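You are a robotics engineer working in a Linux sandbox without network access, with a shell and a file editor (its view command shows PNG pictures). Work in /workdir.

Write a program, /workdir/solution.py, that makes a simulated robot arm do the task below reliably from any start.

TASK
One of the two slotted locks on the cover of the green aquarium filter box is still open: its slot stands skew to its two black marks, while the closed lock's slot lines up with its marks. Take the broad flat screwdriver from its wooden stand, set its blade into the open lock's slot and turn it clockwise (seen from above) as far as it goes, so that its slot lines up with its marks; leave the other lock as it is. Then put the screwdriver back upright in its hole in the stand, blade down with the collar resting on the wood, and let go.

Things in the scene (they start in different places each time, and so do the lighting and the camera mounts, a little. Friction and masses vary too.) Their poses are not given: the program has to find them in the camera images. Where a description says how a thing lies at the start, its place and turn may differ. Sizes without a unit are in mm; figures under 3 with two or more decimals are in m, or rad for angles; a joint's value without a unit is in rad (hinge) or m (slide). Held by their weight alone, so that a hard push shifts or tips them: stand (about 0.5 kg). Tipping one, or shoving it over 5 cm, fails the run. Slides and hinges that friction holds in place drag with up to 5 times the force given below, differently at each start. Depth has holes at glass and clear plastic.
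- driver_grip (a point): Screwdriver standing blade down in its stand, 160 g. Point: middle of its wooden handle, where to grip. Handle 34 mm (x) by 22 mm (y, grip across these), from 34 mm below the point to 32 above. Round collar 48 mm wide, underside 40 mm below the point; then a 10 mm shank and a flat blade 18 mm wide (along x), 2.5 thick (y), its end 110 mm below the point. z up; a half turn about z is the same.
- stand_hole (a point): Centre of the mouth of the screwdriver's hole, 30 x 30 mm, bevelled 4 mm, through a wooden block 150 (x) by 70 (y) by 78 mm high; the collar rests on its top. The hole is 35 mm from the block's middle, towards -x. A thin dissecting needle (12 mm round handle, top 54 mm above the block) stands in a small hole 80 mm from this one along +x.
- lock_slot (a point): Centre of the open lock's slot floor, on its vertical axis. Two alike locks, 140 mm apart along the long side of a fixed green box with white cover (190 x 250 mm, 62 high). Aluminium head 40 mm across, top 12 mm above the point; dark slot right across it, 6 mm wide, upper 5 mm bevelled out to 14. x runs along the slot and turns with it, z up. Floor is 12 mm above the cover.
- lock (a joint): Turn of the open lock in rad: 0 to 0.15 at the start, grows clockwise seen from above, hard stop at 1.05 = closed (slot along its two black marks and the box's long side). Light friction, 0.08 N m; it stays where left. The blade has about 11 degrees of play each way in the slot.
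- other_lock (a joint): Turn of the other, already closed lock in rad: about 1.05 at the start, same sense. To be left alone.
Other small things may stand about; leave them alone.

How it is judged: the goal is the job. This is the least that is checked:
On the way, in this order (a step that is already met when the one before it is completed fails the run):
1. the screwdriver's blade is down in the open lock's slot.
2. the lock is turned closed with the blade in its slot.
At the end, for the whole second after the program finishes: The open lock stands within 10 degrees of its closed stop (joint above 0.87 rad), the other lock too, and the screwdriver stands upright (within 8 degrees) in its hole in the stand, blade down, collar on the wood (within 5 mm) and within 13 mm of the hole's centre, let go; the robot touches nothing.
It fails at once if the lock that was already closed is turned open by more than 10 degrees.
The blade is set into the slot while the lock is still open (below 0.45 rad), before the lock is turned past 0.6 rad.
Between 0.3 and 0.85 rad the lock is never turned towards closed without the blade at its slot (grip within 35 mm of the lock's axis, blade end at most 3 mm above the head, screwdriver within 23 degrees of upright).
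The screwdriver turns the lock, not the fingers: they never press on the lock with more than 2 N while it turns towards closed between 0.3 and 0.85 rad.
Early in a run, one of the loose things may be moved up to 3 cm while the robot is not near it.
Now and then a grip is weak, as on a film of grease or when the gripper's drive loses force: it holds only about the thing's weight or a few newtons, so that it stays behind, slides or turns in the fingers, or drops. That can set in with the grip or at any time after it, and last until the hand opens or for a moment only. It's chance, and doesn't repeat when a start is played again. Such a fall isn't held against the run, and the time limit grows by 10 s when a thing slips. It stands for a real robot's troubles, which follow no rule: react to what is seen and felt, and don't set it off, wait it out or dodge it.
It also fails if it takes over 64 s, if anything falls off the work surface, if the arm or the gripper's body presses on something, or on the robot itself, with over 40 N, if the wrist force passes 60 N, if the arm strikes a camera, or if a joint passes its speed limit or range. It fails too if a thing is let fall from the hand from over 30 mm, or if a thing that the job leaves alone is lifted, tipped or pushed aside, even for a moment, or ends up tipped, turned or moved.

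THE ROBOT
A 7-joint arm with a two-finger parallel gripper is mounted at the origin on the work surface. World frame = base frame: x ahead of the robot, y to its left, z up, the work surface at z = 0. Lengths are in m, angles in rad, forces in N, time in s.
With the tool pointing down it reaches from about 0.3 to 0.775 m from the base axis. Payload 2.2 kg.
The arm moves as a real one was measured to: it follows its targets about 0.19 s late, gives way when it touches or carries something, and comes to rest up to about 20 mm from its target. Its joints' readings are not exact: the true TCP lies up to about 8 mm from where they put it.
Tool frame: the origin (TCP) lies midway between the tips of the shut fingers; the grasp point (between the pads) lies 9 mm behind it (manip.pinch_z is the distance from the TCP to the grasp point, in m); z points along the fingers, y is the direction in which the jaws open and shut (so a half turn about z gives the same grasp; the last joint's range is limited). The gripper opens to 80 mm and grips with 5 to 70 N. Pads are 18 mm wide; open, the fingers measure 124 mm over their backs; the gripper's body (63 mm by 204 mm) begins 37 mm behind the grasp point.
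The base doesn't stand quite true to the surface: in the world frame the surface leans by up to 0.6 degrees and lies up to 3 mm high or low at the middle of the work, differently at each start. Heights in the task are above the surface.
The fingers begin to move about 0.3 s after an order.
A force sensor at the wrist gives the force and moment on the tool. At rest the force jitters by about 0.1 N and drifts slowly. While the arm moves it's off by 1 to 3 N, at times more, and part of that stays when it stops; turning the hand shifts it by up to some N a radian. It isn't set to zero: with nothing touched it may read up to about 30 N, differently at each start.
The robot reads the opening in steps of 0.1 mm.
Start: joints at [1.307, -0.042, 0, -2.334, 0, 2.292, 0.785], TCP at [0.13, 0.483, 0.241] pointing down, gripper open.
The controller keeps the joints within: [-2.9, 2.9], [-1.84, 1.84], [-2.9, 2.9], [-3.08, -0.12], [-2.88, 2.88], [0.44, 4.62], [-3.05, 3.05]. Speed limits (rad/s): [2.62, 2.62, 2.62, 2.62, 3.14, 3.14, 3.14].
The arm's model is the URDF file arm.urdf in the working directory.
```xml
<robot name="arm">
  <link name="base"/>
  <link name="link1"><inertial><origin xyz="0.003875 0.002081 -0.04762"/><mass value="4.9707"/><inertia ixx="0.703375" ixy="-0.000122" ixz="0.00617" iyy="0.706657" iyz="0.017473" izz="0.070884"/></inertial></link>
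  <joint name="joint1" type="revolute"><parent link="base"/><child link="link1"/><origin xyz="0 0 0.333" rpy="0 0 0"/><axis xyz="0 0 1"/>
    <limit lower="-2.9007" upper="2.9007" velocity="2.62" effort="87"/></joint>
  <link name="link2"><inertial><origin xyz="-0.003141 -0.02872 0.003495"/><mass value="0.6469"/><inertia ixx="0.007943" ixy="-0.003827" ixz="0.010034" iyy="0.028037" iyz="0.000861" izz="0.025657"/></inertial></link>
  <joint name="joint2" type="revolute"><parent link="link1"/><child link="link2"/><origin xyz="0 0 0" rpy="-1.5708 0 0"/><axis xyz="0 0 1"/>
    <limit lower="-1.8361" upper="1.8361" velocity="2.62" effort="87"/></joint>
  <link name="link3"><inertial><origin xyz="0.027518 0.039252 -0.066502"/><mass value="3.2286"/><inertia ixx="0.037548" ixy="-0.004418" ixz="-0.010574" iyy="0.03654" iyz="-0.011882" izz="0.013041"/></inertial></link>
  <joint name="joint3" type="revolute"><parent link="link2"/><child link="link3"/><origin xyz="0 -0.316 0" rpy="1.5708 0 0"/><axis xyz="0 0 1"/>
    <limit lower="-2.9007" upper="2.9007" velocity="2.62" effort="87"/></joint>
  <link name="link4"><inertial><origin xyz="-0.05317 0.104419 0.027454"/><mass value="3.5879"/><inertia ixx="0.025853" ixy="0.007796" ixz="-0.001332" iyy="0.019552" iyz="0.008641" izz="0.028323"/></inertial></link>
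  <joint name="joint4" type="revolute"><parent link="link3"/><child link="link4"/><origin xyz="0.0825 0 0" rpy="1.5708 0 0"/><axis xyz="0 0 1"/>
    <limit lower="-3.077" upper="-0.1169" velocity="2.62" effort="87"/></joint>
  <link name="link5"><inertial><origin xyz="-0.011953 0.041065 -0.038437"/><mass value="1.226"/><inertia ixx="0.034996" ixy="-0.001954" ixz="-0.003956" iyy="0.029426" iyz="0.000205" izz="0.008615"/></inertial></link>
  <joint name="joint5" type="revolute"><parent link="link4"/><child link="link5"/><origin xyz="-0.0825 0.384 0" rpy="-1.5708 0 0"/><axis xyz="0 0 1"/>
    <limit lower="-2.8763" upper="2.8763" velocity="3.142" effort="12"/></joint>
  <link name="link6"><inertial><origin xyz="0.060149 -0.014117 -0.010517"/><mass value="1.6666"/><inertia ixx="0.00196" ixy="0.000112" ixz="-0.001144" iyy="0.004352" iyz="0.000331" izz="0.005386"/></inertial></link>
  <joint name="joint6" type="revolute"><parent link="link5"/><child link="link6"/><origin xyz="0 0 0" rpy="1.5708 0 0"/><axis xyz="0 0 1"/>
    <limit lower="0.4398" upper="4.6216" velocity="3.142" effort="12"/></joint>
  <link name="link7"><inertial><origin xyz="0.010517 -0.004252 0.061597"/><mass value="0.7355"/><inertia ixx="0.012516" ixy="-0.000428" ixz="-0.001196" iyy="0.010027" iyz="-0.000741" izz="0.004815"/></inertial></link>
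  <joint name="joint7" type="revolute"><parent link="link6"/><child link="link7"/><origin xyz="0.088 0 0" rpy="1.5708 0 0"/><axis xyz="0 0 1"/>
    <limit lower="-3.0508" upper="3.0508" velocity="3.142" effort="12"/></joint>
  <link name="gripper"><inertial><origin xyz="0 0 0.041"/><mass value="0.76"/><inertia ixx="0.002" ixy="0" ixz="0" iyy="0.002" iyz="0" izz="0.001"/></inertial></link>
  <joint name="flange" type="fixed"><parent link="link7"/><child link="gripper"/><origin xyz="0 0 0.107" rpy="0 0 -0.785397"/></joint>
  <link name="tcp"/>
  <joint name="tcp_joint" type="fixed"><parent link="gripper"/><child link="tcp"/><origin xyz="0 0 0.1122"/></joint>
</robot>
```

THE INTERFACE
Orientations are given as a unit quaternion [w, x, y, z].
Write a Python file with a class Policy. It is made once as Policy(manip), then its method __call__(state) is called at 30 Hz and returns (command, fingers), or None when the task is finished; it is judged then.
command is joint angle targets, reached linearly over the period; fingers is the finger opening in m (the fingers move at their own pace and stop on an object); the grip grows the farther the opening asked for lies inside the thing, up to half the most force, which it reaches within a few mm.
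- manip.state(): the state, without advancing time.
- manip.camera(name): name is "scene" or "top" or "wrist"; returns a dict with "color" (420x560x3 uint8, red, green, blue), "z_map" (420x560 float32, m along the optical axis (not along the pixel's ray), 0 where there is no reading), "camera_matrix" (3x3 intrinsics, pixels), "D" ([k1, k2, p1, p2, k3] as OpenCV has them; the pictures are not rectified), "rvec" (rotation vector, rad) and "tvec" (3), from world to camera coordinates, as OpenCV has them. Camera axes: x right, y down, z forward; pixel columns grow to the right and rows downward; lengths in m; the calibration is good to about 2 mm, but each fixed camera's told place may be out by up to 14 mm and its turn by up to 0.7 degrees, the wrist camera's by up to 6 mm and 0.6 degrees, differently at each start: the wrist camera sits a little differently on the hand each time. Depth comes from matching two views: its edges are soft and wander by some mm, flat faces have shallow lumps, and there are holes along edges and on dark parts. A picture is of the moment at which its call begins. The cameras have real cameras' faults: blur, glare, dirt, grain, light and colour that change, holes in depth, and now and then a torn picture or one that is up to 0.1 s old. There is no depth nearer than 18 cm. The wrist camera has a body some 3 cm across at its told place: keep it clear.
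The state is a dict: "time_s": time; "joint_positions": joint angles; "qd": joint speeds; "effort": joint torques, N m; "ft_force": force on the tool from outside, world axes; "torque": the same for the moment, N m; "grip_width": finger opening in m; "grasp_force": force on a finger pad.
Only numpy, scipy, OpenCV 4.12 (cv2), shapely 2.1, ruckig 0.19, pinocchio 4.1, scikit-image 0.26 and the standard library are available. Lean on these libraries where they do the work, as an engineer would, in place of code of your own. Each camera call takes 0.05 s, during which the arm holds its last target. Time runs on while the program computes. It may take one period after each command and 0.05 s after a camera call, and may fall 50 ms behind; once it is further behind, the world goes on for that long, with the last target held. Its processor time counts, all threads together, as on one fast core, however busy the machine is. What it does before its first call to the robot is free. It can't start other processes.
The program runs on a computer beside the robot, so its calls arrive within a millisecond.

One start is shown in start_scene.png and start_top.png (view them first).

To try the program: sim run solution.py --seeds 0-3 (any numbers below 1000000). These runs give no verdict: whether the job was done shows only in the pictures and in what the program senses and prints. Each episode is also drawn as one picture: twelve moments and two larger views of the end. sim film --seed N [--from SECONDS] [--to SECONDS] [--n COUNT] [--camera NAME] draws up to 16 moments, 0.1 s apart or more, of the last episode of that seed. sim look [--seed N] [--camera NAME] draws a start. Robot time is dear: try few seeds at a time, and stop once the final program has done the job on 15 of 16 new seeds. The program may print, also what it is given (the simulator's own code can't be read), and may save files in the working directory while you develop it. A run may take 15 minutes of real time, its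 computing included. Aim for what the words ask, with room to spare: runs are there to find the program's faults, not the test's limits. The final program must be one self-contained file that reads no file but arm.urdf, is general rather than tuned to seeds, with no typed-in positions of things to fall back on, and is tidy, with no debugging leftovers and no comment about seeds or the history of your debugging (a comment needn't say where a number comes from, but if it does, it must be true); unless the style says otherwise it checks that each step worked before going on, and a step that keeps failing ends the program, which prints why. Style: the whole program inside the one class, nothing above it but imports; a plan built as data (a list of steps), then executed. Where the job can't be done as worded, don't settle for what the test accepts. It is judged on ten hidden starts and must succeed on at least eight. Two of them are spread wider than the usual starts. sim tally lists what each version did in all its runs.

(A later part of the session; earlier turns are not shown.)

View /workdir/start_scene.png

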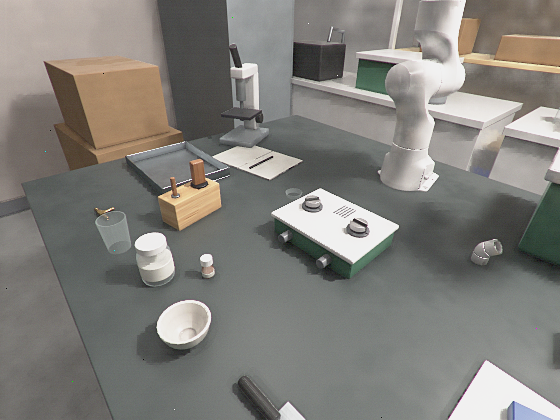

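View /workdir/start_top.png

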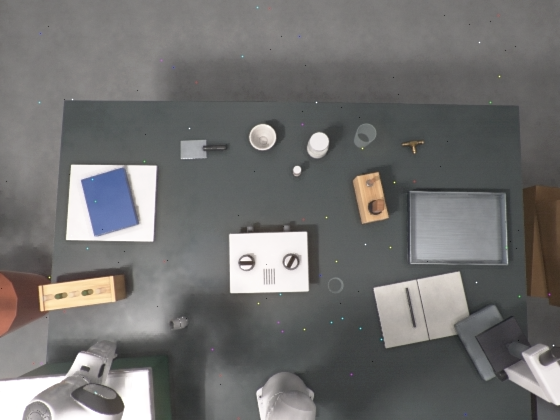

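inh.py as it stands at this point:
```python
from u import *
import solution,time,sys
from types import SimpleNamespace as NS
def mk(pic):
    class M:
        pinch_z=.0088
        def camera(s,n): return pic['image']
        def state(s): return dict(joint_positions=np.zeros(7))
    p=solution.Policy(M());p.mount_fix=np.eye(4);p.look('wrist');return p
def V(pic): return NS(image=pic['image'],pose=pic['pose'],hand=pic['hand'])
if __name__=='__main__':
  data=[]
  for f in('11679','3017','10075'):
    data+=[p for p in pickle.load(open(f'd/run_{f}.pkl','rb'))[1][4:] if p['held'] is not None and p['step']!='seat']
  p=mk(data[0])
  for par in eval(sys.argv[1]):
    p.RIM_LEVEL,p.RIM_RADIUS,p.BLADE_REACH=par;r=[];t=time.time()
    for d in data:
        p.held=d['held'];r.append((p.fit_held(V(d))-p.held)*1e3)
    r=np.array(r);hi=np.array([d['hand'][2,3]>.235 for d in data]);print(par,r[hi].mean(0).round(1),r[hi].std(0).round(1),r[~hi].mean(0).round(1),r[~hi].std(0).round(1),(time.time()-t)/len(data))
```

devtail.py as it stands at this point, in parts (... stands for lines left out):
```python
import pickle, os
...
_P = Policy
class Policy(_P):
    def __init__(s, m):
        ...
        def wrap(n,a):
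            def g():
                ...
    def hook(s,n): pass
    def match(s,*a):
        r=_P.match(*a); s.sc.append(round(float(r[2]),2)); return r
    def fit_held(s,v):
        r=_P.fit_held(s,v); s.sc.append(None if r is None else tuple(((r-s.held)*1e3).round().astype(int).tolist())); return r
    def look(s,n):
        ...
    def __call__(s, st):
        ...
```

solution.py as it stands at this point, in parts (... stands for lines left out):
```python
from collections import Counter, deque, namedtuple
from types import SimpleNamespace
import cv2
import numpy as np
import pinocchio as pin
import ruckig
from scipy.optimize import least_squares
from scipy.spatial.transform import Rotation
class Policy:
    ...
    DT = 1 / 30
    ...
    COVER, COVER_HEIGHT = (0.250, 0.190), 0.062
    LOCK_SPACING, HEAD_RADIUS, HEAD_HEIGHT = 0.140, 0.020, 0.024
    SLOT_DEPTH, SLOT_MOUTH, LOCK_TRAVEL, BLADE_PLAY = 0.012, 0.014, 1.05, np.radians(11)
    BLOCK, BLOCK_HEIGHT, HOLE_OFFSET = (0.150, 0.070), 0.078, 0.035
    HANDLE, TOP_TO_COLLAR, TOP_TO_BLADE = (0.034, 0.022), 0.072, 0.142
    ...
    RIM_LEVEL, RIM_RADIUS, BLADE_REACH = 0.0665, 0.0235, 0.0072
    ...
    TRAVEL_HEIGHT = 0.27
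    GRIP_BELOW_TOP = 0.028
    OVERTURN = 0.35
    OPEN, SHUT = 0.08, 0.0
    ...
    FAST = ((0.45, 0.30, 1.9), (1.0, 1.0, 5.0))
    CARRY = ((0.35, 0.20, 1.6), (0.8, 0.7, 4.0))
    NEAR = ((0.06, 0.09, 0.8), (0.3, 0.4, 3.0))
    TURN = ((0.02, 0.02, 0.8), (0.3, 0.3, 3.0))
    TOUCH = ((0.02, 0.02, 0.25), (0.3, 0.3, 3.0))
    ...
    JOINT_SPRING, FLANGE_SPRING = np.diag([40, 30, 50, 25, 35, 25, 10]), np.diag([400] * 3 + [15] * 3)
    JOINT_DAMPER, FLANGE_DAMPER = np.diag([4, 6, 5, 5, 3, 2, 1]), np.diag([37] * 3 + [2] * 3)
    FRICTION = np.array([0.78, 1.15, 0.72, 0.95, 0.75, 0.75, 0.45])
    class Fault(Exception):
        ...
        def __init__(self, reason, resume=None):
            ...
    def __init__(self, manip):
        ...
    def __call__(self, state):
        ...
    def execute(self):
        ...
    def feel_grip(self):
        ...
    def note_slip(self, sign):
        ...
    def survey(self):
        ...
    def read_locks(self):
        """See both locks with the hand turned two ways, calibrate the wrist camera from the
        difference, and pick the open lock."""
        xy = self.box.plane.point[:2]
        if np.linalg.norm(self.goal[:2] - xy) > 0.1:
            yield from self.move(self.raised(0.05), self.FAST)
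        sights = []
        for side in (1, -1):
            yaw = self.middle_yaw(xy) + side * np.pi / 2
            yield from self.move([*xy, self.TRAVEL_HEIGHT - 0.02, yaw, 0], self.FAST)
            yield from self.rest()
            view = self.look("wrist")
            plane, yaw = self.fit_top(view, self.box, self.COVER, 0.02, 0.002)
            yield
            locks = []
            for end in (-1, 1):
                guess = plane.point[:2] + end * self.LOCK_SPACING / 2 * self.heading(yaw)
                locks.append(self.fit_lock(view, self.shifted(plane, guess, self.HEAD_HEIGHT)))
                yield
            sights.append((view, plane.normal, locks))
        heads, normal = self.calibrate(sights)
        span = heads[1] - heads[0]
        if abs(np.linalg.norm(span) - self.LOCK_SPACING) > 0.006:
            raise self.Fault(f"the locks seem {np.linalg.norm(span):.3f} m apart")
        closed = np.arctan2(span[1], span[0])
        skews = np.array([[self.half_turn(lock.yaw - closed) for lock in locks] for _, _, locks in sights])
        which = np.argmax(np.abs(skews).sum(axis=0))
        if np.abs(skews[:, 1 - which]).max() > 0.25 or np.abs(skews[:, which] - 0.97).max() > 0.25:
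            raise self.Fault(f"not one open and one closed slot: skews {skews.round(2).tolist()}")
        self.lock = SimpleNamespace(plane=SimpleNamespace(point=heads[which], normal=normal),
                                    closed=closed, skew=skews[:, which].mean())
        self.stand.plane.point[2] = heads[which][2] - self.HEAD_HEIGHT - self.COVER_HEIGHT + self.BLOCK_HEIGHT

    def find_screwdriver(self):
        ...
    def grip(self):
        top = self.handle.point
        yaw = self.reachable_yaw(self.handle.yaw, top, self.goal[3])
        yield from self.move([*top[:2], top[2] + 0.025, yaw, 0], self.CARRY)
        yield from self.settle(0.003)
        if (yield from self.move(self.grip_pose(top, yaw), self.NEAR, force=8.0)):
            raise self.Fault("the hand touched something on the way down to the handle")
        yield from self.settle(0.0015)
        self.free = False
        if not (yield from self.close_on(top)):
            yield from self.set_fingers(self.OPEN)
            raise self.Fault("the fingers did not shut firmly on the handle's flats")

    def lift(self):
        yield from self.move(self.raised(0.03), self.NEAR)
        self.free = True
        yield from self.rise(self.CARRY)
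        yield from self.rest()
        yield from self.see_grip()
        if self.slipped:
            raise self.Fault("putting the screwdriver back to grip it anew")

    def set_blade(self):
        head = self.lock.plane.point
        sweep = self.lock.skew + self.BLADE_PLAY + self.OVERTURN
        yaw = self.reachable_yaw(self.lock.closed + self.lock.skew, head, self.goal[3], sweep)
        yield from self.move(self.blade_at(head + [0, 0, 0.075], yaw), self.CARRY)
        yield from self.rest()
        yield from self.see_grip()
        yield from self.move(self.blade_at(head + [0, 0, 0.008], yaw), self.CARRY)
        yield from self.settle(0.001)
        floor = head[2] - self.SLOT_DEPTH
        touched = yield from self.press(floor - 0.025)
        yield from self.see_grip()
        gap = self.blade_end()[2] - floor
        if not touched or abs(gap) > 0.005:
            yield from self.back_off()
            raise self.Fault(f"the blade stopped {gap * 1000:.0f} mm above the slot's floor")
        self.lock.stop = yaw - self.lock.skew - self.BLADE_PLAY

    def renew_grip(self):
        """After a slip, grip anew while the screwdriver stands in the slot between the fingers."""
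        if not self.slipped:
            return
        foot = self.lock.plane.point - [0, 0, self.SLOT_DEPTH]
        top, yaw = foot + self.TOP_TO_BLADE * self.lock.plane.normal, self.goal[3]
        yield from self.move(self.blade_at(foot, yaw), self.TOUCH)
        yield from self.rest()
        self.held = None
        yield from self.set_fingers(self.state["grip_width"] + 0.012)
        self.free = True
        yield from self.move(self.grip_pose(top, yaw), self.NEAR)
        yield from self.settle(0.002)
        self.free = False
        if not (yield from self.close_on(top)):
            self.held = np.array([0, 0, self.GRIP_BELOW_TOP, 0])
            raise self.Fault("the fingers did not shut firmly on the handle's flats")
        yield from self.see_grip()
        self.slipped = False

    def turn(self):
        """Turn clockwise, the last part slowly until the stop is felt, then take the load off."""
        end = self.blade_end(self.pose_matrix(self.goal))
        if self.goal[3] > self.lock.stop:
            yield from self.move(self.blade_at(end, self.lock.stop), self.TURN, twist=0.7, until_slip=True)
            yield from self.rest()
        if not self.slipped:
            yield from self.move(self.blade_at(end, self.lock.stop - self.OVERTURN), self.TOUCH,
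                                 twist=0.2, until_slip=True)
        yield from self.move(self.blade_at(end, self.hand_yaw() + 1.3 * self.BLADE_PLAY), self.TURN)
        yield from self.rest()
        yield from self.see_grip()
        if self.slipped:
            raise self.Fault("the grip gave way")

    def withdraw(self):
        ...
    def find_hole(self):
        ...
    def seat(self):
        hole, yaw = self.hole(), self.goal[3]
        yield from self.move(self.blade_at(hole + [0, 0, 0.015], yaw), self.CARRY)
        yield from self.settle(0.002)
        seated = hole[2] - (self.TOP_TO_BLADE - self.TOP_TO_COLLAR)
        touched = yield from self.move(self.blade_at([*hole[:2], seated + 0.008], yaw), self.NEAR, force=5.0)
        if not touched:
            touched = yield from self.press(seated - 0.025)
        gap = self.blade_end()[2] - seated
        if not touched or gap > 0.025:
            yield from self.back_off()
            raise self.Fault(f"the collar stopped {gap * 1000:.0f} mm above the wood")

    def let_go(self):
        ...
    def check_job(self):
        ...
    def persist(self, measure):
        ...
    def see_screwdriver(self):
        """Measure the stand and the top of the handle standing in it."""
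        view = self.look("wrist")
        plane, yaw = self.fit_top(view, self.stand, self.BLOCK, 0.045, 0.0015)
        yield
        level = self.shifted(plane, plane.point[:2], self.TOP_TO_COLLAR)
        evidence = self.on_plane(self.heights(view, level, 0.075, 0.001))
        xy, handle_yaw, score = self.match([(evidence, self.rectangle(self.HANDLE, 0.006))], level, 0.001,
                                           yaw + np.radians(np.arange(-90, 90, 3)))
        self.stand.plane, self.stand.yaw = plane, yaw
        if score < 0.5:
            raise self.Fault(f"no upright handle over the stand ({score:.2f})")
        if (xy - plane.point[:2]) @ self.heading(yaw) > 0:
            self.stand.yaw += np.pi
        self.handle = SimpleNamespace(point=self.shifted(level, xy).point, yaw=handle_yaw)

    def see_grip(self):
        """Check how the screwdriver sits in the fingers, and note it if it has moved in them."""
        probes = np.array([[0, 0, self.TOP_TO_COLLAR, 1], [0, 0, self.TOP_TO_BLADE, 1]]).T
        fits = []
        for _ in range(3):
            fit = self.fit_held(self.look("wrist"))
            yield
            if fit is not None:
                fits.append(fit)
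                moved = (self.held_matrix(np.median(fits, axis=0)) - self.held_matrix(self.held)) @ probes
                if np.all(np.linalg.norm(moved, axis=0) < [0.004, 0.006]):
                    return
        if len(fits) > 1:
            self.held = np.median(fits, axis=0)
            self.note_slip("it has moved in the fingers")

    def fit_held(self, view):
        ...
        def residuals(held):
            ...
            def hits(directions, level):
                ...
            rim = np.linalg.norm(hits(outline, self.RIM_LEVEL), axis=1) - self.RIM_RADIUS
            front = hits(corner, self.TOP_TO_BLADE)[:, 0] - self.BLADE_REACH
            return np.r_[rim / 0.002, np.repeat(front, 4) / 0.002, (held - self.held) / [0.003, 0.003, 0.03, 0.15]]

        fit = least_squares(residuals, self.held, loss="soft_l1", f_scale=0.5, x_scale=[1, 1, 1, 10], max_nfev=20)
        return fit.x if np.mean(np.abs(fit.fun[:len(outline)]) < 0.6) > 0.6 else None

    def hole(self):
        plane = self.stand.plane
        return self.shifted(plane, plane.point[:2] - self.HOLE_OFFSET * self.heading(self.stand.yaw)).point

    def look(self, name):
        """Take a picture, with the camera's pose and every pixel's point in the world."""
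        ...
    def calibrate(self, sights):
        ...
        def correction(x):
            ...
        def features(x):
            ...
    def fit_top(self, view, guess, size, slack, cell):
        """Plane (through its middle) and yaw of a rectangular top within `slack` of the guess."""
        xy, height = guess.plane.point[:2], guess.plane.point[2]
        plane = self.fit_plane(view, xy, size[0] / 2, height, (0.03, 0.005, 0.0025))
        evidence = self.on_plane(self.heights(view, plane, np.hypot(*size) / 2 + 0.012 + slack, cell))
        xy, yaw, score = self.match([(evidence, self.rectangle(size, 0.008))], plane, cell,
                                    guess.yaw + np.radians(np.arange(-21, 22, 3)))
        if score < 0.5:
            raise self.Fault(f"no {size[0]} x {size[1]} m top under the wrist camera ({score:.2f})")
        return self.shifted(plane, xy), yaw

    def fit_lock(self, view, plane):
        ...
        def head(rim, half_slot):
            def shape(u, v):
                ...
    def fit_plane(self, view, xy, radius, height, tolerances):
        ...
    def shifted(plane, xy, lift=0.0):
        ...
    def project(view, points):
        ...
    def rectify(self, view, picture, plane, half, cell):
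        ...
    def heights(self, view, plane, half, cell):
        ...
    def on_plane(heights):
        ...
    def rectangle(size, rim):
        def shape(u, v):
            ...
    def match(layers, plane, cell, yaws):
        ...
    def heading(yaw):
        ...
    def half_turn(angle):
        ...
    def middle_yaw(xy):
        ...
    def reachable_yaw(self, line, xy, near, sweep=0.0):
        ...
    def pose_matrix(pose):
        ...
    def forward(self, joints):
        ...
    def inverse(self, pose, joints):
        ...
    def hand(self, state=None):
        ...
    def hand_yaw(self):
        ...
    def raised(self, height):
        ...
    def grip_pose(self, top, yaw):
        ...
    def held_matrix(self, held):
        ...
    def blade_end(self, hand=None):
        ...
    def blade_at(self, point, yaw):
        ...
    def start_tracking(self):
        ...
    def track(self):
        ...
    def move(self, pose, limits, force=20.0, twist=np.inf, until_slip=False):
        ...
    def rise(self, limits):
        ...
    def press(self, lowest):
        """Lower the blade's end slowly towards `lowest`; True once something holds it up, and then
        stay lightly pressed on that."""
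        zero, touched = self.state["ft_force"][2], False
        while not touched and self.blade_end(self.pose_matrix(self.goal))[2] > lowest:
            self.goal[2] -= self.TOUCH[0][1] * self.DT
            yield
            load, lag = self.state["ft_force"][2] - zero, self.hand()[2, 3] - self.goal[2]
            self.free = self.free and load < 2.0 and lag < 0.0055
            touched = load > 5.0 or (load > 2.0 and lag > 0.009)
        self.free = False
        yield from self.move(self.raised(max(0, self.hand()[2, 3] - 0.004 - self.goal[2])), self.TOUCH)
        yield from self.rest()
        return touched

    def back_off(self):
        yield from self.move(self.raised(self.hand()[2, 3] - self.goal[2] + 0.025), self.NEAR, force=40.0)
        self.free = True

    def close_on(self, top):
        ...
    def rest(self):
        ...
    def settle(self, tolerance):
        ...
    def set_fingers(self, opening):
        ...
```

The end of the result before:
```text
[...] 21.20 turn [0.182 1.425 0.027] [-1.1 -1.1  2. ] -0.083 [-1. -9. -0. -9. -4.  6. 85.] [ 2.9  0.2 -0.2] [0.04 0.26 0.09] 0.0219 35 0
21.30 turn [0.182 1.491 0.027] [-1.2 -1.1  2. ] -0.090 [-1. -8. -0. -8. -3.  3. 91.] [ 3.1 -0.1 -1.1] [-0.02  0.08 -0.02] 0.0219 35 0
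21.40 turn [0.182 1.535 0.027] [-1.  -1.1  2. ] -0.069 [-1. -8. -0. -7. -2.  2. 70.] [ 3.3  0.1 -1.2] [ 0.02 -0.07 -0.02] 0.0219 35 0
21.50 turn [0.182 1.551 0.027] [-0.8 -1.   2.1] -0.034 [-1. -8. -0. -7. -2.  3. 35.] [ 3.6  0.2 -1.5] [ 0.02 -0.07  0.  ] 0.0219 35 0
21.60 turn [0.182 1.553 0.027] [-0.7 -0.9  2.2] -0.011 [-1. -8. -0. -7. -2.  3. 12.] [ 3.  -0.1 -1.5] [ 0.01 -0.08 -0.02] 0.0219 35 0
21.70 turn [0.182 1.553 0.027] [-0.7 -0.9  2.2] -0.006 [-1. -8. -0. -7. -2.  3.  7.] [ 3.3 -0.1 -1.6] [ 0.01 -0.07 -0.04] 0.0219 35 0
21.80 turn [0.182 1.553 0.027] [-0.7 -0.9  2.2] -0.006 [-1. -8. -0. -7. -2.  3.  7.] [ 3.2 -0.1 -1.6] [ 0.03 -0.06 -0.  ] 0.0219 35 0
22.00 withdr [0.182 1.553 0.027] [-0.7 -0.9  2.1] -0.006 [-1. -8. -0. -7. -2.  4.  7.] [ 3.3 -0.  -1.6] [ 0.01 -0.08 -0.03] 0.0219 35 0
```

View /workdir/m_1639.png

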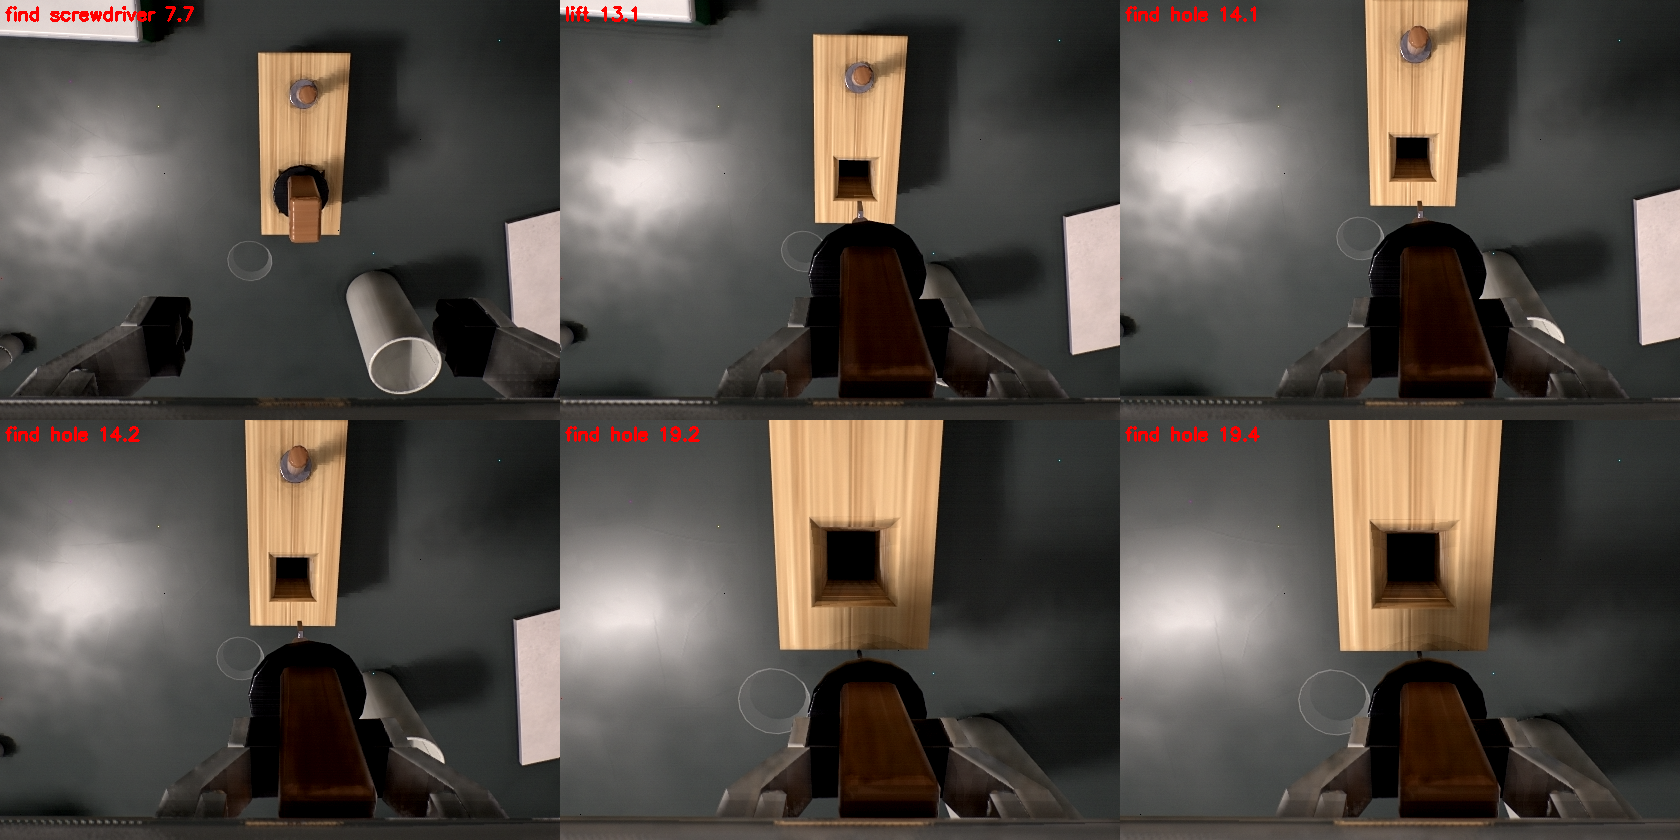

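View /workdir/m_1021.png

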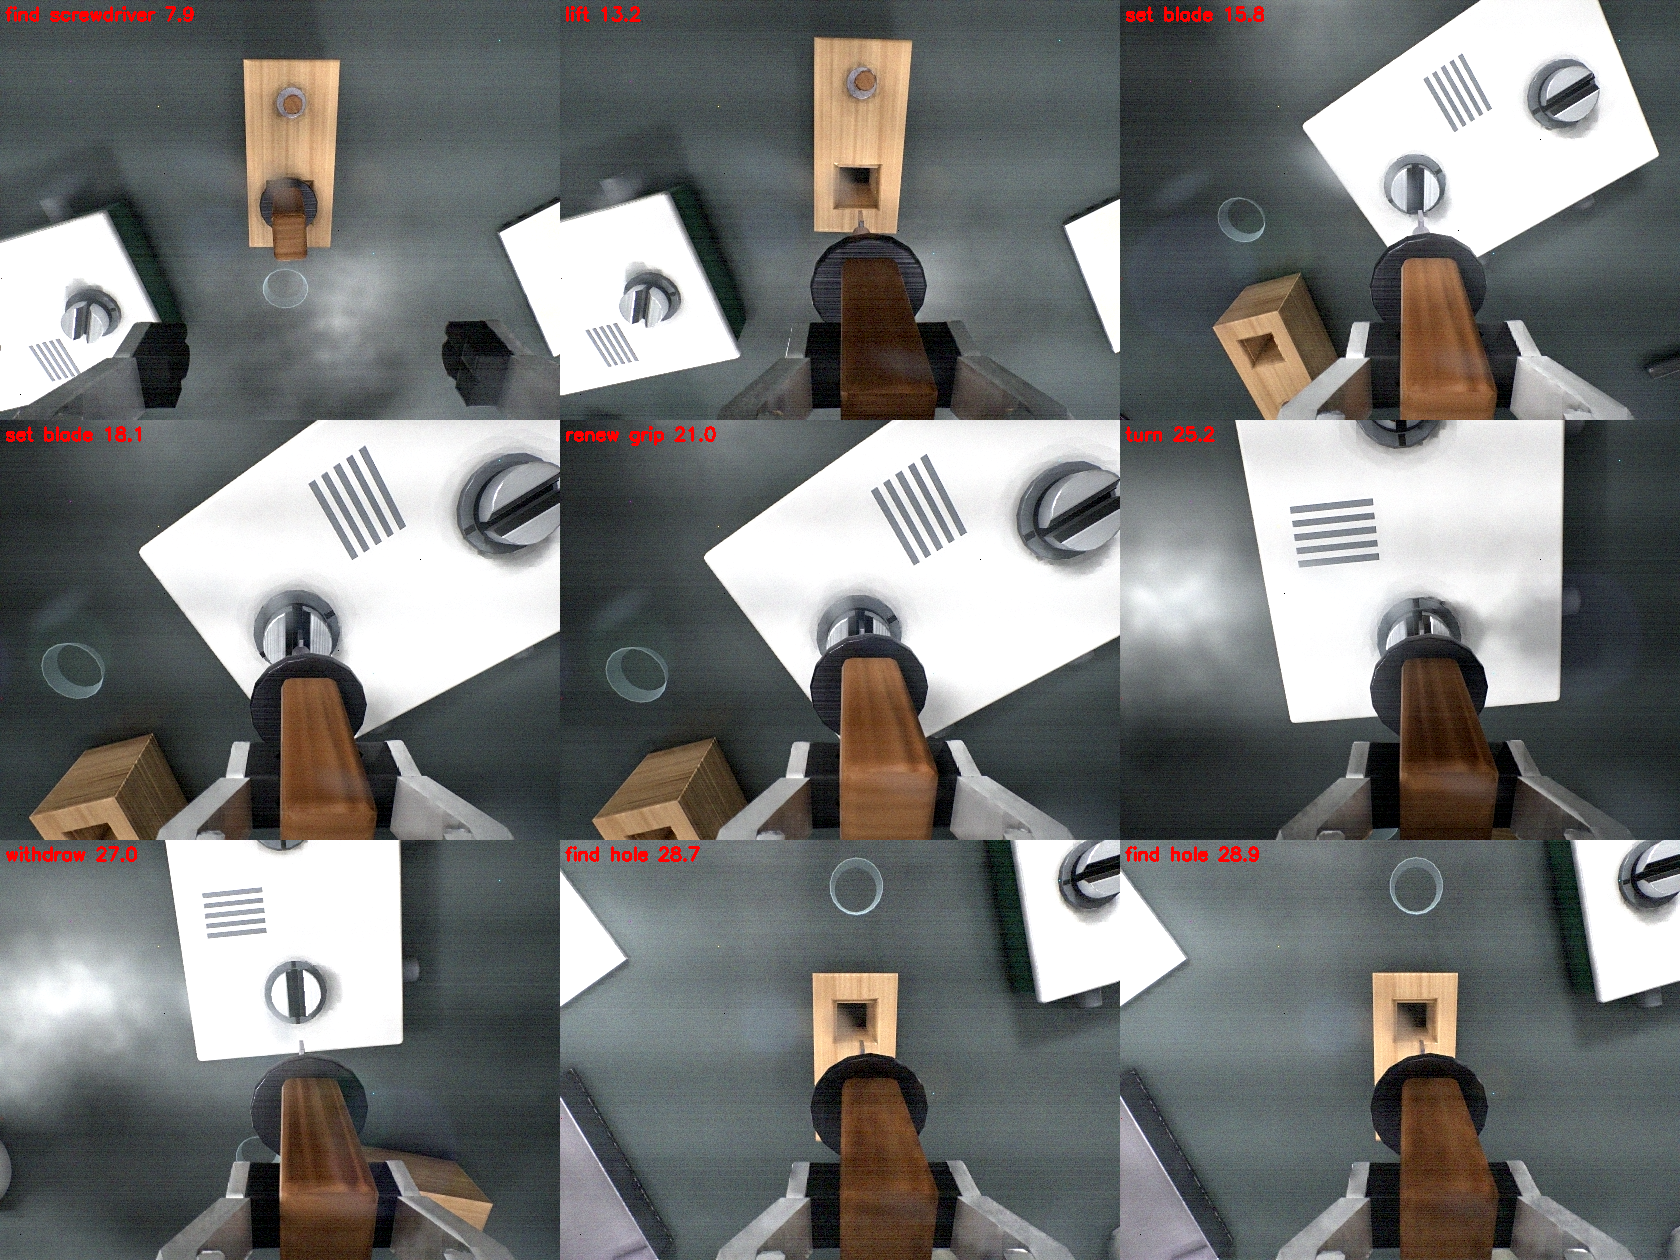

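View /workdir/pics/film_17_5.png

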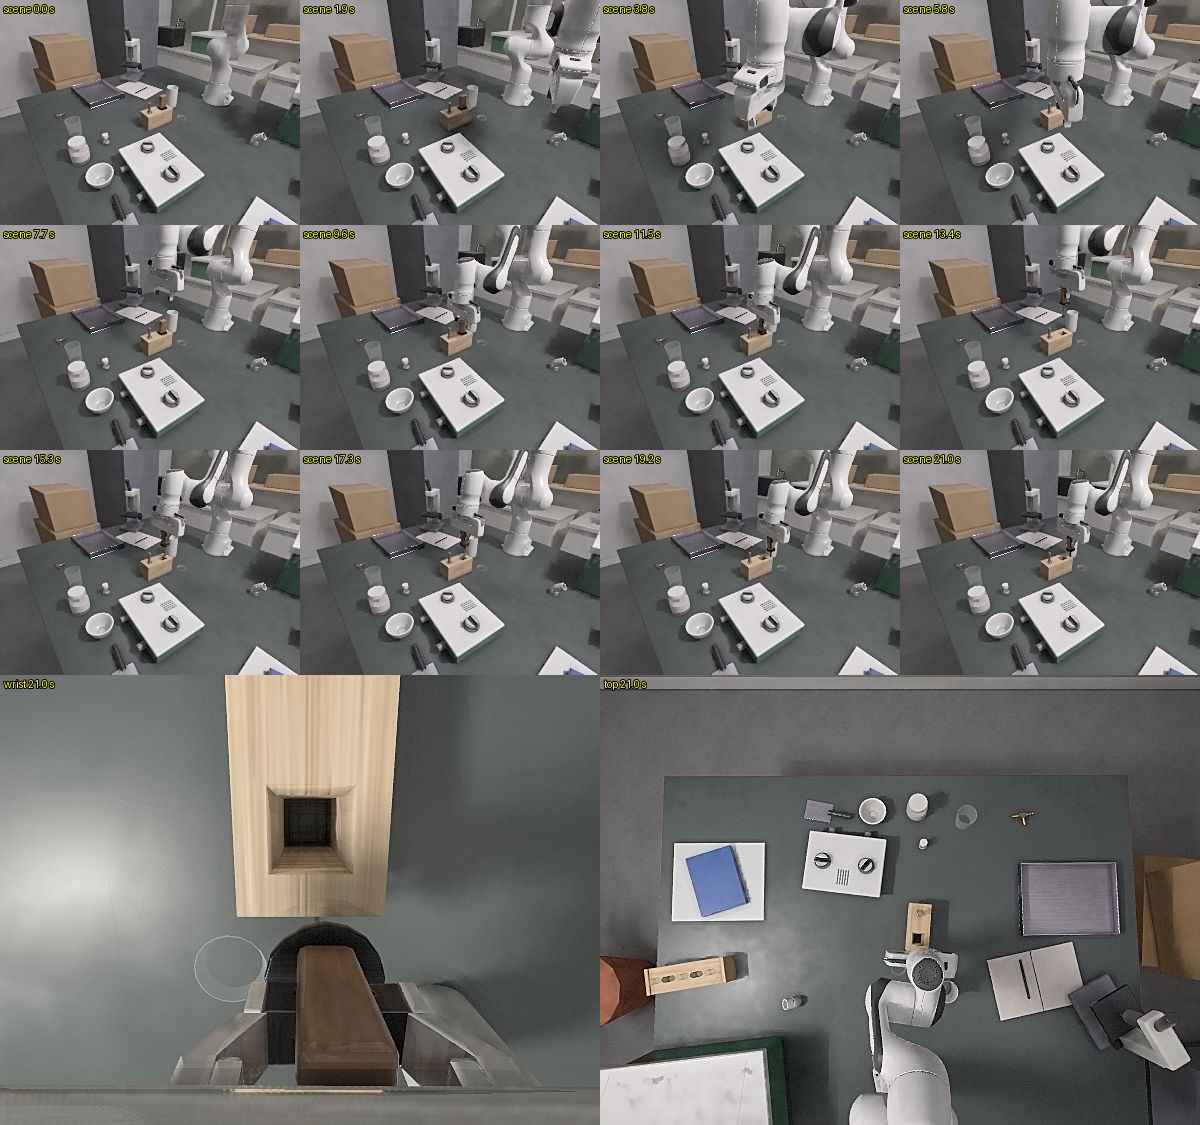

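```bash
cd /workdir; cat > vis.py <<'E'
from inh import *
r=[]
for f,idx in(('1639',(4,8)),('1021',(4,6)),('580',(4,)),('10075',(4,))):
  log,pics=pickle.load(open(f'd/run_{f}.pkl','rb'))
  for i in idx:
    pic=pics[i];p=mk(pic);c=pic['image'];z=c['z_map'];d=cv2.applyColorMap(np.clip((z-.17)/.15*255,0,255).astype(np.uint8),cv2.COLORMAP_TURBO);d[z==0]=0
    col=(255*(c['color'][...,::-1]/255)**.7).astype(np.uint8)
    mount=np.linalg.solve(pic['hand'],pic['pose']);eye=mount[:3,3];rays=cv2.transform(p.rays['wrist'],mount[:3,:3]);ac=eye[:2]-rays[...,:2]*(eye[2]/rays[...,2:])
    ahead=((ac[...,0]>.014)&(abs(ac[...,1])<.03)).astype(np.uint8);e=ahead>cv2.erode(ahead,np.ones((3,3)));d[e]=255
    a=np.linspace(0,6.28,60);pts=np.c_[.0235*np.cos(a),.0235*np.sin(a),a*0+.0665,a*0+1]@(pic['hand']@p.held_matrix(pic['held'])).T
    for u,v in p.project(V(pic),pts[:,:3]).round().astype(int): d[v,u]=col[v,u]=(0,255,0)
    r.append(np.vstack([cv2.resize(x[180:420,220:380],None,fx=2,fy=2,interpolation=cv2.INTER_NEAREST) for x in(col,d)]))
cv2.imwrite('m.png',np.hstack(r))
E
python3 vis.py
```

View /workdir/m.png

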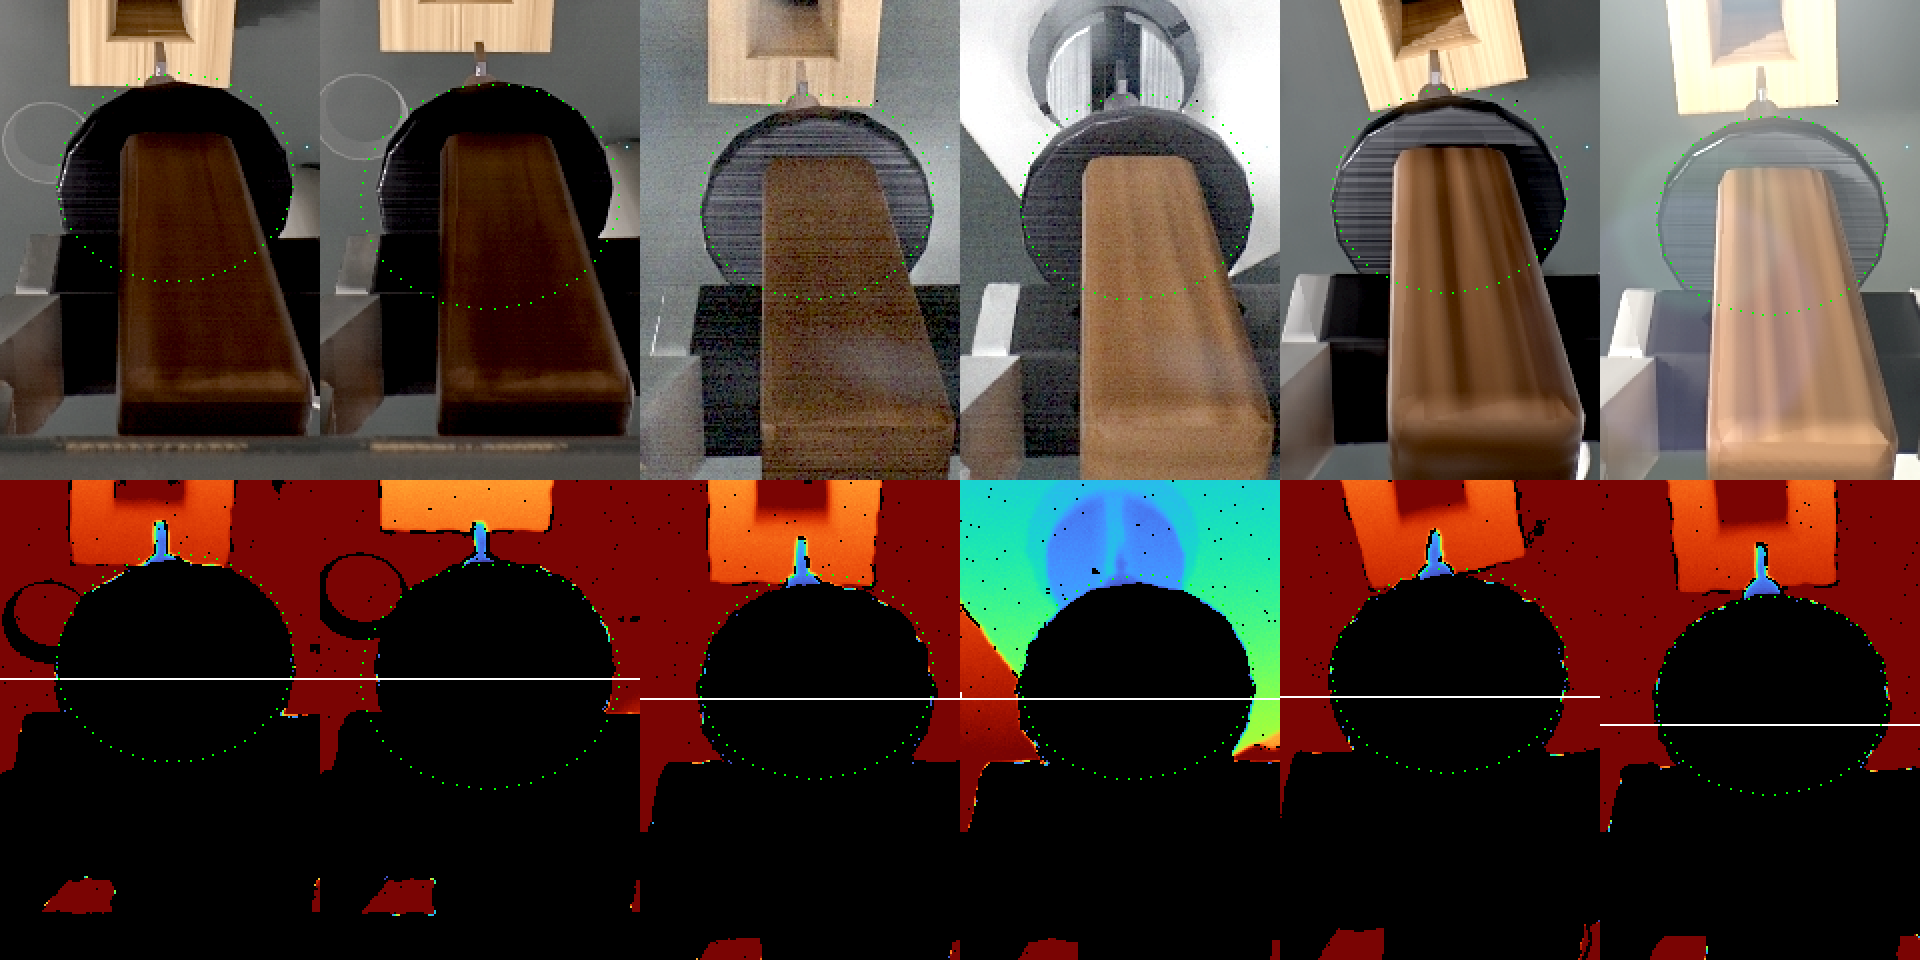

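```bash
cd /workdir; cat > ed.py <<'E'
s=open('solution.py').read()
def rep(a,b):
    global s
    assert s.count(a)>=1,a
    s=s.replace(a,b)
def between(a,b,new):
    global s
    i=s.index(a);j=s.index(b,i);s=s[:i]+new+s[j:]
def save(): open('solution.py','w').write(s)
E
python3 - <<'E'
from ed import *
between("    def see_grip(self):","    def hole(self)",'''    def see_grip(self, foot=None):
        """Check how the screwdriver sits in the fingers, and note it if it has moved in them.
        `foot` is where its blade stands, if it does not hang free."""
        probes = np.array([[0, 0, self.TOP_TO_COLLAR, 1], [0, 0, self.TOP_TO_BLADE, 1]]).T
        fits = []
        for _ in range(3):
            fit = self.fit_held(self.look("wrist"), foot)
            yield
            if fit is not None:
                fits.append(fit)
                moved = (self.held_matrix(fit) - self.held_matrix(self.held)) @ probes
                if np.all(np.linalg.norm(moved, axis=0) < [0.005, 0.007]):
                    return
        if len(fits) > 1:
            self.held = np.median(fits, axis=0)
            self.note_slip("it has moved in the fingers")

    def fit_held(self, view, foot):
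        """The screwdriver's place in the hand, from its collar and its blade's end; None if unseen."""
        camera = SimpleNamespace(image=view.image, pose=np.linalg.solve(view.hand, view.pose))
        collar = self.fit_collar(camera)
        if collar is None:
            return None
        eye, pads = camera.pose[:3, 3], np.array([0, 0, -self.manip.pinch_z])
        length = self.TOP_TO_BLADE - self.RIM_LEVEL
        points = cv2.transform(view.points, np.linalg.inv(view.hand)[:3]).reshape(-1, 3)
        blade = points[np.all(np.abs(points) < [0.05, 0.006, 0.15], axis=1)] - eye
        if foot is not None:
            pivot = np.arctan2(np.linalg.solve(view.hand, [*foot, 1])[0] - collar[0], length)
        elif len(blade) > 8:
            # The blade's front corner lies on the foremost ray that meets the blade.
            slope = np.sort(blade[:, 0] / blade[:, 2])[-2]
            pivots = np.arange(-0.6, 0.6, 0.002)
            corners = collar - eye + Rotation.from_euler("y", pivots[:, None]).apply([self.BLADE_REACH, 0, length])
            pivot = pivots[np.abs(corners[:, 0] / corners[:, 2] - slope).argmin()]
        else:
            pivot = np.arctan2(collar[0] - self.held[0], collar[2] - pads[2])
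        x, _, z = Rotation.from_euler("y", -pivot).apply(collar - pads)
        return np.array([x, 0.0, self.RIM_LEVEL - z, pivot]) if abs(x) < 0.02 else None

    def fit_collar(self, camera):
        """Centre of the held collar in the hand's frame. Too near for depth, it shows as a hole."""
        blind = cv2.morphologyEx((camera.image["z_map"] == 0).astype(np.uint8), cv2.MORPH_OPEN, np.ones((5, 5)))
        inside = cv2.distanceTransform(blind, cv2.DIST_L2, 3) - cv2.distanceTransform(1 - blind, cv2.DIST_L2, 3)
        misfit = np.abs(np.clip(inside, -6, 3))
        finger_row = int(self.project(camera, np.array([0.012, 0, 0]))[1])
        misfit[finger_row:] = np.nan
        angles = np.linspace(-1.75, 1.75, 35)
        rim = Rotation.from_euler("y", self.held[3]).apply(self.RIM_RADIUS * np.c_[self.heading(angles).T, 0 * angles])
        centre = np.array([0, 0, 0.042])
        for grid in (np.mgrid[-24:24.1:1, 0:1, -26:26.1:2], np.mgrid[-3:3.1:0.25, -1.5:1.6:0.5, -5:5.1:0.5]):
            centres = centre + grid.reshape(3, -1).T / 1000
            pixels = self.project(camera, centres[:, None] + rim)
            values = cv2.remap(misfit, pixels, None, cv2.INTER_LINEAR, borderValue=np.nan)
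            costs = (np.nansum(values, axis=1) + 10) / (np.isfinite(values).sum(axis=1) + 1)
            centre = centres[costs.argmin()]
        return centre if costs.min() < 2.2 else None

''')
rep('''        yield from self.see_grip()
        gap = self.blade_end()[2] - floor''','''        yield from self.see_grip(self.lock.foot)
        gap = self.blade_end()[2] - floor''')
rep("floor = head[2] - self.SLOT_DEPTH","floor = self.lock.foot[2]")
rep("closed=closed, skew","foot=heads[which] - self.SLOT_DEPTH * normal,\n                                    closed=closed, skew")
rep('''        foot = self.lock.plane.point - [0, 0, self.SLOT_DEPTH]
''','''        foot = self.lock.foot
''')
rep('''        yield from self.see_grip()
        self.slipped = False''','''        yield from self.see_grip(foot)
        self.slipped = False''')
rep('''        yield from self.see_grip()
        if self.slipped:
            raise self.Fault("the grip gave way")''','''        yield from self.see_grip(self.lock.foot)
        if self.slipped:
            raise self.Fault("the grip gave way")''')
rep('''        if score < 0.5:
            raise self.Fault(f"no {size[0]} x {size[1]} m top under''','''        if score < 0.3:
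            raise self.Fault(f"no {size[0]} x {size[1]} m top under''')
between("    def move(","    def rise(",'''    def glide(self, pose, limits):
        """Lead the goal to the pose along a straight line."""
        request = ruckig.InputParameter(5)
        request.current_position, request.target_position = list(self.goal), list(pose)
        speed, acceleration = np.array(limits)[:, [0, 0, 1, 2, 2]]
        request.max_velocity, request.max_acceleration, request.max_jerk = speed, acceleration, 6 * acceleration
        request.synchronization = ruckig.Synchronization.Phase
        path = ruckig.Trajectory(5)
        ruckig.Ruckig(5).calculate(request, path)
        for time in np.arange(self.DT, path.duration + self.DT, self.DT):
            self.goal = np.array(path.at_time(min(time, path.duration))[0])
            yield

    def probe(self, pose, limits, force):
        """Move to the pose; stop and return True if the wrist force changes by `force` on the way.
        The change is taken over half a second, as the sensor's zero wanders."""
        recent, felt = deque([self.state["ft_force"]], maxlen=15), 0
        for _ in self.glide(pose, limits):
            yield
            felt = felt + 1 if np.linalg.norm(self.state["ft_force"] - recent[0]) > force else 0
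            recent.append(self.state["ft_force"])
            if felt >= 2:
                self.goal[:3] = self.hand()[:3, 3]
                return True
        return False

    def move(self, pose, limits):
        """Move to the pose, through what should be free space."""
        if (yield from self.probe(pose, limits, 10.0)):
            yield from self.back_off()
            raise self.Fault("the hand or the screwdriver ran into something")

    def twist(self, pose, limits, torque):
        """Turn to the pose, unless the torque about z grows by `torque` or the grip gives way."""
        zero, felt = self.state["torque"][2], 0
        for _ in self.glide(pose, limits):
            yield
            felt = felt + 1 if self.state["torque"][2] - zero > torque else 0
            if felt >= 2 or self.slipped:
                return

''')
rep('''        if (yield from self.move(self.grip_pose(top, yaw), self.NEAR, force=8.0)):
            raise self.Fault("the hand touched something on the way down to the handle")
''','''        yield from self.move(self.grip_pose(top, yaw), self.NEAR)
''')
rep("self.move(self.blade_at(end, self.lock.stop), self.TURN, twist=0.7, until_slip=True)","self.twist(self.blade_at(end, self.lock.stop), self.TURN, 0.7)")
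rep('''self.move(self.blade_at(end, self.lock.stop - self.OVERTURN), self.TOUCH,
                                 twist=0.2, until_slip=True)''','''self.twist(self.blade_at(end, self.lock.stop - self.OVERTURN), self.TOUCH, 0.2)''')
rep("self.move(self.blade_at(end, self.hand_yaw()","self.glide(self.blade_at(end, self.hand_yaw()")
rep("self.move(self.blade_at(foot, yaw), self.TOUCH)","self.glide(self.blade_at(foot, yaw), self.TOUCH)")
rep("self.move(self.blade_at([*hole[:2], seated + 0.008], yaw), self.NEAR, force=5.0)","self.probe(self.blade_at([*hole[:2], seated + 0.008], yaw), self.NEAR, 5.0)")
rep("self.move(self.raised(max(0, self.hand()[2, 3] - 0.004","self.glide(self.raised(max(0, self.hand()[2, 3] - 0.004")
rep("self.move(self.raised(self.hand()[2, 3] - self.goal[2] + 0.025), self.NEAR, force=40.0)","self.glide(self.raised(self.hand()[2, 3] - self.goal[2] + 0.025), self.NEAR)")
save()
E
sed -i 's/def fit_held(s,v):/def fit_held(s,v,f):/; s/_P.fit_held(s,v)/_P.fit_held(s,v,f)/' devtail.py
cat > inh2.py <<'E'
from inh import *
foots={'11679':[0.575,0.1408],'3017':[.6194,.2162],'10075':[.5384,.3332],'580':[.5781,.163],'2501':[.6297,.32],'1639':[0,0],'1021':[.4465,.1346],'694':[.6116,.1787],'6008':[.5674,.1749]}
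for f,ft in foots.items():
    pics=[p for p in pickle.load(open(f'd/run_{f}.pkl','rb'))[1] if p['held'] is not None and p['step']!='seat']
    p=mk(pics[0]);p.held=pics[0]['held'];print(f)
    for d in pics:
        v=V(d);dep=np.where(d['image']['z_map']>0,d['image']['z_map'],np.float32('nan'));v.points=cv2.transform(p.rays['wrist']*dep[...,None],d['pose'][:3])
        t=time.time();low=d['hand'][2,3]<.225;r=p.fit_held(v,[*ft,.08] if low else None);t=time.time()-t
        if r is None: print('  ',d['step'],None);continue
        m=(p.held_matrix(r)-p.held_matrix(p.held))@np.array([[0,0,.072,1],[0,0,.142,1]]).T
        print('  ',d['step'],'%.1f'%d['t'],int(low),((r-p.held)*1e3).round(1),(np.linalg.norm(m,axis=0)*1e3).round(1),'%.3f'%t)
E
python3 inh2.py
```

```text
11679
   lift 12.7 0 [  1.5   0.    2.3 -11.5] [2.6 2.3] 0.029
   set blade 14.9 0 [ 0.5  0.  -0.7 -3.5] [0.7 0.7] 0.029
   set blade 15.9 1 [  1.5   0.    1.4 -16.2] [1.5 1.4] 0.028
   set blade 17.6 1 [-0.   0.  -0.2  9.9] [0.4 1.1] 0.027
   turn 20.0 1 [-0.9  0.  -0.1 18. ] [0.2 1.2] 0.031
   check lock 22.7 0 [  1.    0.    0.3 -11.5] [0.6 0.4] 0.029
   find hole 25.0 0 [ 0.5  0.  -0.2 -5.5] [0.3 0.2] 0.031
   find hole 25.0 0 [ 1.1  0.   1.3 -5.5] [1.6 1.4] 0.030
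3017
   lift 12.8 0 [  0.3   0.    2.2 -22.5] [2.3 3.1] 0.030
   set blade 14.7 0 [  0.4   0.    2.7 -16.5] [2.7 3.1] 0.028
   set blade 16.7 1 [-0.3  0.   2.2  2.2] [2.2 2.2] 0.028
   set blade 18.1 1 [-0.5  0.   1.7  1.4] [1.8 1.7] 0.026
   turn 20.5 1 [-0.   0.   2.2 -6.3] [2.2 2.3] 0.025
   check lock 23.0 0 [  0.9   0.    2.2 -24.5] [2.2 2.9] 0.025
   find hole 25.6 0 [  0.5   0.    3.7 -14.5] [3.7 3.9] 0.026
   find hole 25.6 0 [  0.5   0.    1.7 -26.5] [1.8 3. ] 0.024
10075
   lift 12.8 0 [  0.9   0.    0.3 -14.4] [0.4 0.8] 0.023
   set blade 15.1 0 [  2.7   0.    3.8 -22.4] [4.2 3.8] 0.022
   set blade 16.1 1 [ 0.2  0.  -0.7 -2.2] [0.7 0.7] 0.021
   set blade 17.9 1 [ 0.8  0.   1.3 -5.4] [1.4 1.3] 0.022
   turn 20.2 1 [0.1 0.  1.3 6.8] [1.4 1.6] 0.022
   check lock 22.9 0 [  1.2   0.    0.8 -14.4] [1.  0.9] 0.022
   find hole 25.6 0 [ 0.9  0.   1.3 -8.4] [1.4 1.3] 0.022
   find hole 25.6 0 [  1.2   0.    1.8 -14.4] [1.9 1.9] 0.022
580
   lift 13.0 0 [ -0.1   0.    0.8 -21. ] [1.2 2.6] 0.023
   set blade 15.7 0 [-1.2  0.  -1.7 -5. ] [2.2 2.5] 0.022
   set blade 17.9 1 [-1.2  0.   1.3 16.3] [1.4 1.4] 0.022
   turn 21.8 1 [-2.1  0.   0.3 27.1] [1. 1.] 0.020
   turn 21.9 1 [-1.3  0.   1.3 20.5] [1.3 1.6] 0.022
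   withdraw 23.7 0 [ 0.3  0.   1.7 -9. ] [1.7 1.9] 0.022
   find hole 25.4 0 [ 0.2  0.   2.2 -7. ] [2.2 2.3] 0.023
   find hole 25.7 0 [ 0.4  0.   3.2 -5. ] [3.2 3.2] 0.023
   find hole 25.8 0 [ 0.3  0.   1.7 -9. ] [1.7 1.9] 0.025
2501
   lift 12.7 0 [0.7 0.  1.4 2.9] [1.6 1.8] 0.025
   set blade 14.8 0 [0.4 0.  0.4 4.9] [0.7 1. ] 0.024
   set blade 17.0 1 [ 0.9  0.   0.9 -8.6] [1.1 0.9] 0.022
   turn 20.9 1 [0.2 0.  0.4 2.5] [0.5 0.7] 0.025
   withdraw 22.6 0 [ 0.5  0.  -0.6 -5.1] [0.6 0.6] 0.023
   find hole 24.6 0 [ 1.1  0.   1.9 -7.1] [2.1 1.9] 0.024
   find hole 24.7 0 [  1.3   0.    2.4 -13.1] [2.5 2.4] 0.023
1639
   lift 13.1 0 [ -0.8   0.    0.1 -11.2] [1.3 2.1] 0.021
   lift 13.1 0 [  0.3   0.    2.6 -13.2] [2.6 2.9] 0.021
   lift 13.2 0 [ -0.    0.    1.1 -19.2] [1.4 2.5] 0.021
   find hole 14.1 0 [ -0.2   0.    0.6 -13.2] [1.  1.8] 0.023
   find hole 14.2 0 [ -0.3   0.    1.1 -11.2] [1.4 1.9] 0.023
   find hole 14.3 0 [  0.    0.    1.6 -13.2] [1.7 2.2] 0.020
   find hole 14.3 0 [-0.6  0.   1.1 -3.2] [1.3 1.5] 0.019
   find hole None
   find hole None
   find hole None
1021
   lift 13.2 0 [ -0.9   0.    1.3 -12.4] [1.9 2.7] 0.019
   set blade 15.8 0 [ -1.4   0.   -0.7 -12.4] [2.1 2.9] 0.017
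   set blade 18.1 1 [-2.4  0.   1.3 28.1] [1.8 1.5] 0.017
   set blade 18.2 1 [-2.4  0.   1.3 28.1] [1.8 1.5] 0.017
   set blade 18.3 1 [-4.1  0.  -1.6 41.3] [2.8 1.8] 0.018
   renew grip 21.0 1 [   9.8    0.    -0.5 -107.9] [5.1 2.7] 0.017
   renew grip 21.1 1 [   9.5    0.    -1.1 -104.5] [5.1 2.9] 0.018
   renew grip 21.1 1 [   9.5    0.    -1.1 -104.6] [5.1 2.9] 0.018
   turn 25.2 1 [  9.2   0.   -0.6 -97.9] [5.  2.3] 0.017
   withdraw 27.0 0 [  6.9   0.   -1.1 -32.4] [5.6 3.4] 0.018
   find hole 28.7 0 [  7.3   0.   -0.1 -32.4] [5.9 3.7] 0.019
   find hole 28.9 0 [  7.1   0.   -0.6 -32.4] [5.7 3.5] 0.018
   find hole 29.2 0 [  7.3   0.    0.4 -32.4] [5.9 3.7] 0.017
694
   lift 12.7 0 [  1.5   0.    1.8 -17.6] [1.9 1.8] 0.018
   set blade 14.9 0 [  2.    0.    1.8 -25.6] [2. 2.] 0.018
   set blade 18.0 1 [-0.1  0.   0.3 12.4] [0.5 1.3] 0.017
   set blade 18.1 1 [-0.1  0.   0.3 12.4] [0.5 1.3] 0.017
   set blade 18.2 1 [-0.1  0.   0.3 12.4] [0.5 1.3] 0.017
   renew grip 20.9 1 [   7.9    0.    -0.7 -110.4] [3.2 4.8] 0.018
   renew grip 20.9 1 [   8.1    0.     0.4 -113.6] [3.2 4.7] 0.017
   turn 25.0 1 [  7.    0.   -0.3 -90. ] [3.2 3.3] 0.016
   withdraw 26.8 0 [  6.    0.    0.4 -49.6] [3.8 0.4] 0.018
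   find hole 28.4 0 [  6.    0.    0.4 -49.6] [3.8 0.4] 0.018
   find hole 28.5 0 [  5.9   0.    1.4 -41.6] [4.3 1.7] 0.018
   find hole 28.6 0 [  6.5   0.    2.  -51.6] [4.6 1.9] 0.017
   find hole 28.7 0 [  6.2   0.    1.4 -49.6] [4.3 1.4] 0.018
6008
   lift 12.9 0 [  1.3   0.    2.8 -13.6] [2.9 2.8] 0.026
   set blade 15.4 0 [ 1.6  0.   2.3 -7.6] [2.6 2.4] 0.023
   set blade 18.5 1 [0.7 0.  1.8 3.2] [2.  2.1] 0.019
   turn 22.4 1 [ 0.   0.   1.8 15. ] [1.9 2.5] 0.017
   withdraw 24.2 0 [  1.4   0.    1.3 -17.6] [1.5 1.4] 0.017
   find hole 26.2 0 [  2.    0.    2.8 -11.6] [3.2 2.9] 0.018
   find hole 26.5 0 [ 0.8  0.   0.8 -1.6] [1.1 1. ] 0.021
   find hole 26.7 0 [ 1.6  0.   2.8 -9.6] [3.1 2.8] 0.022
```

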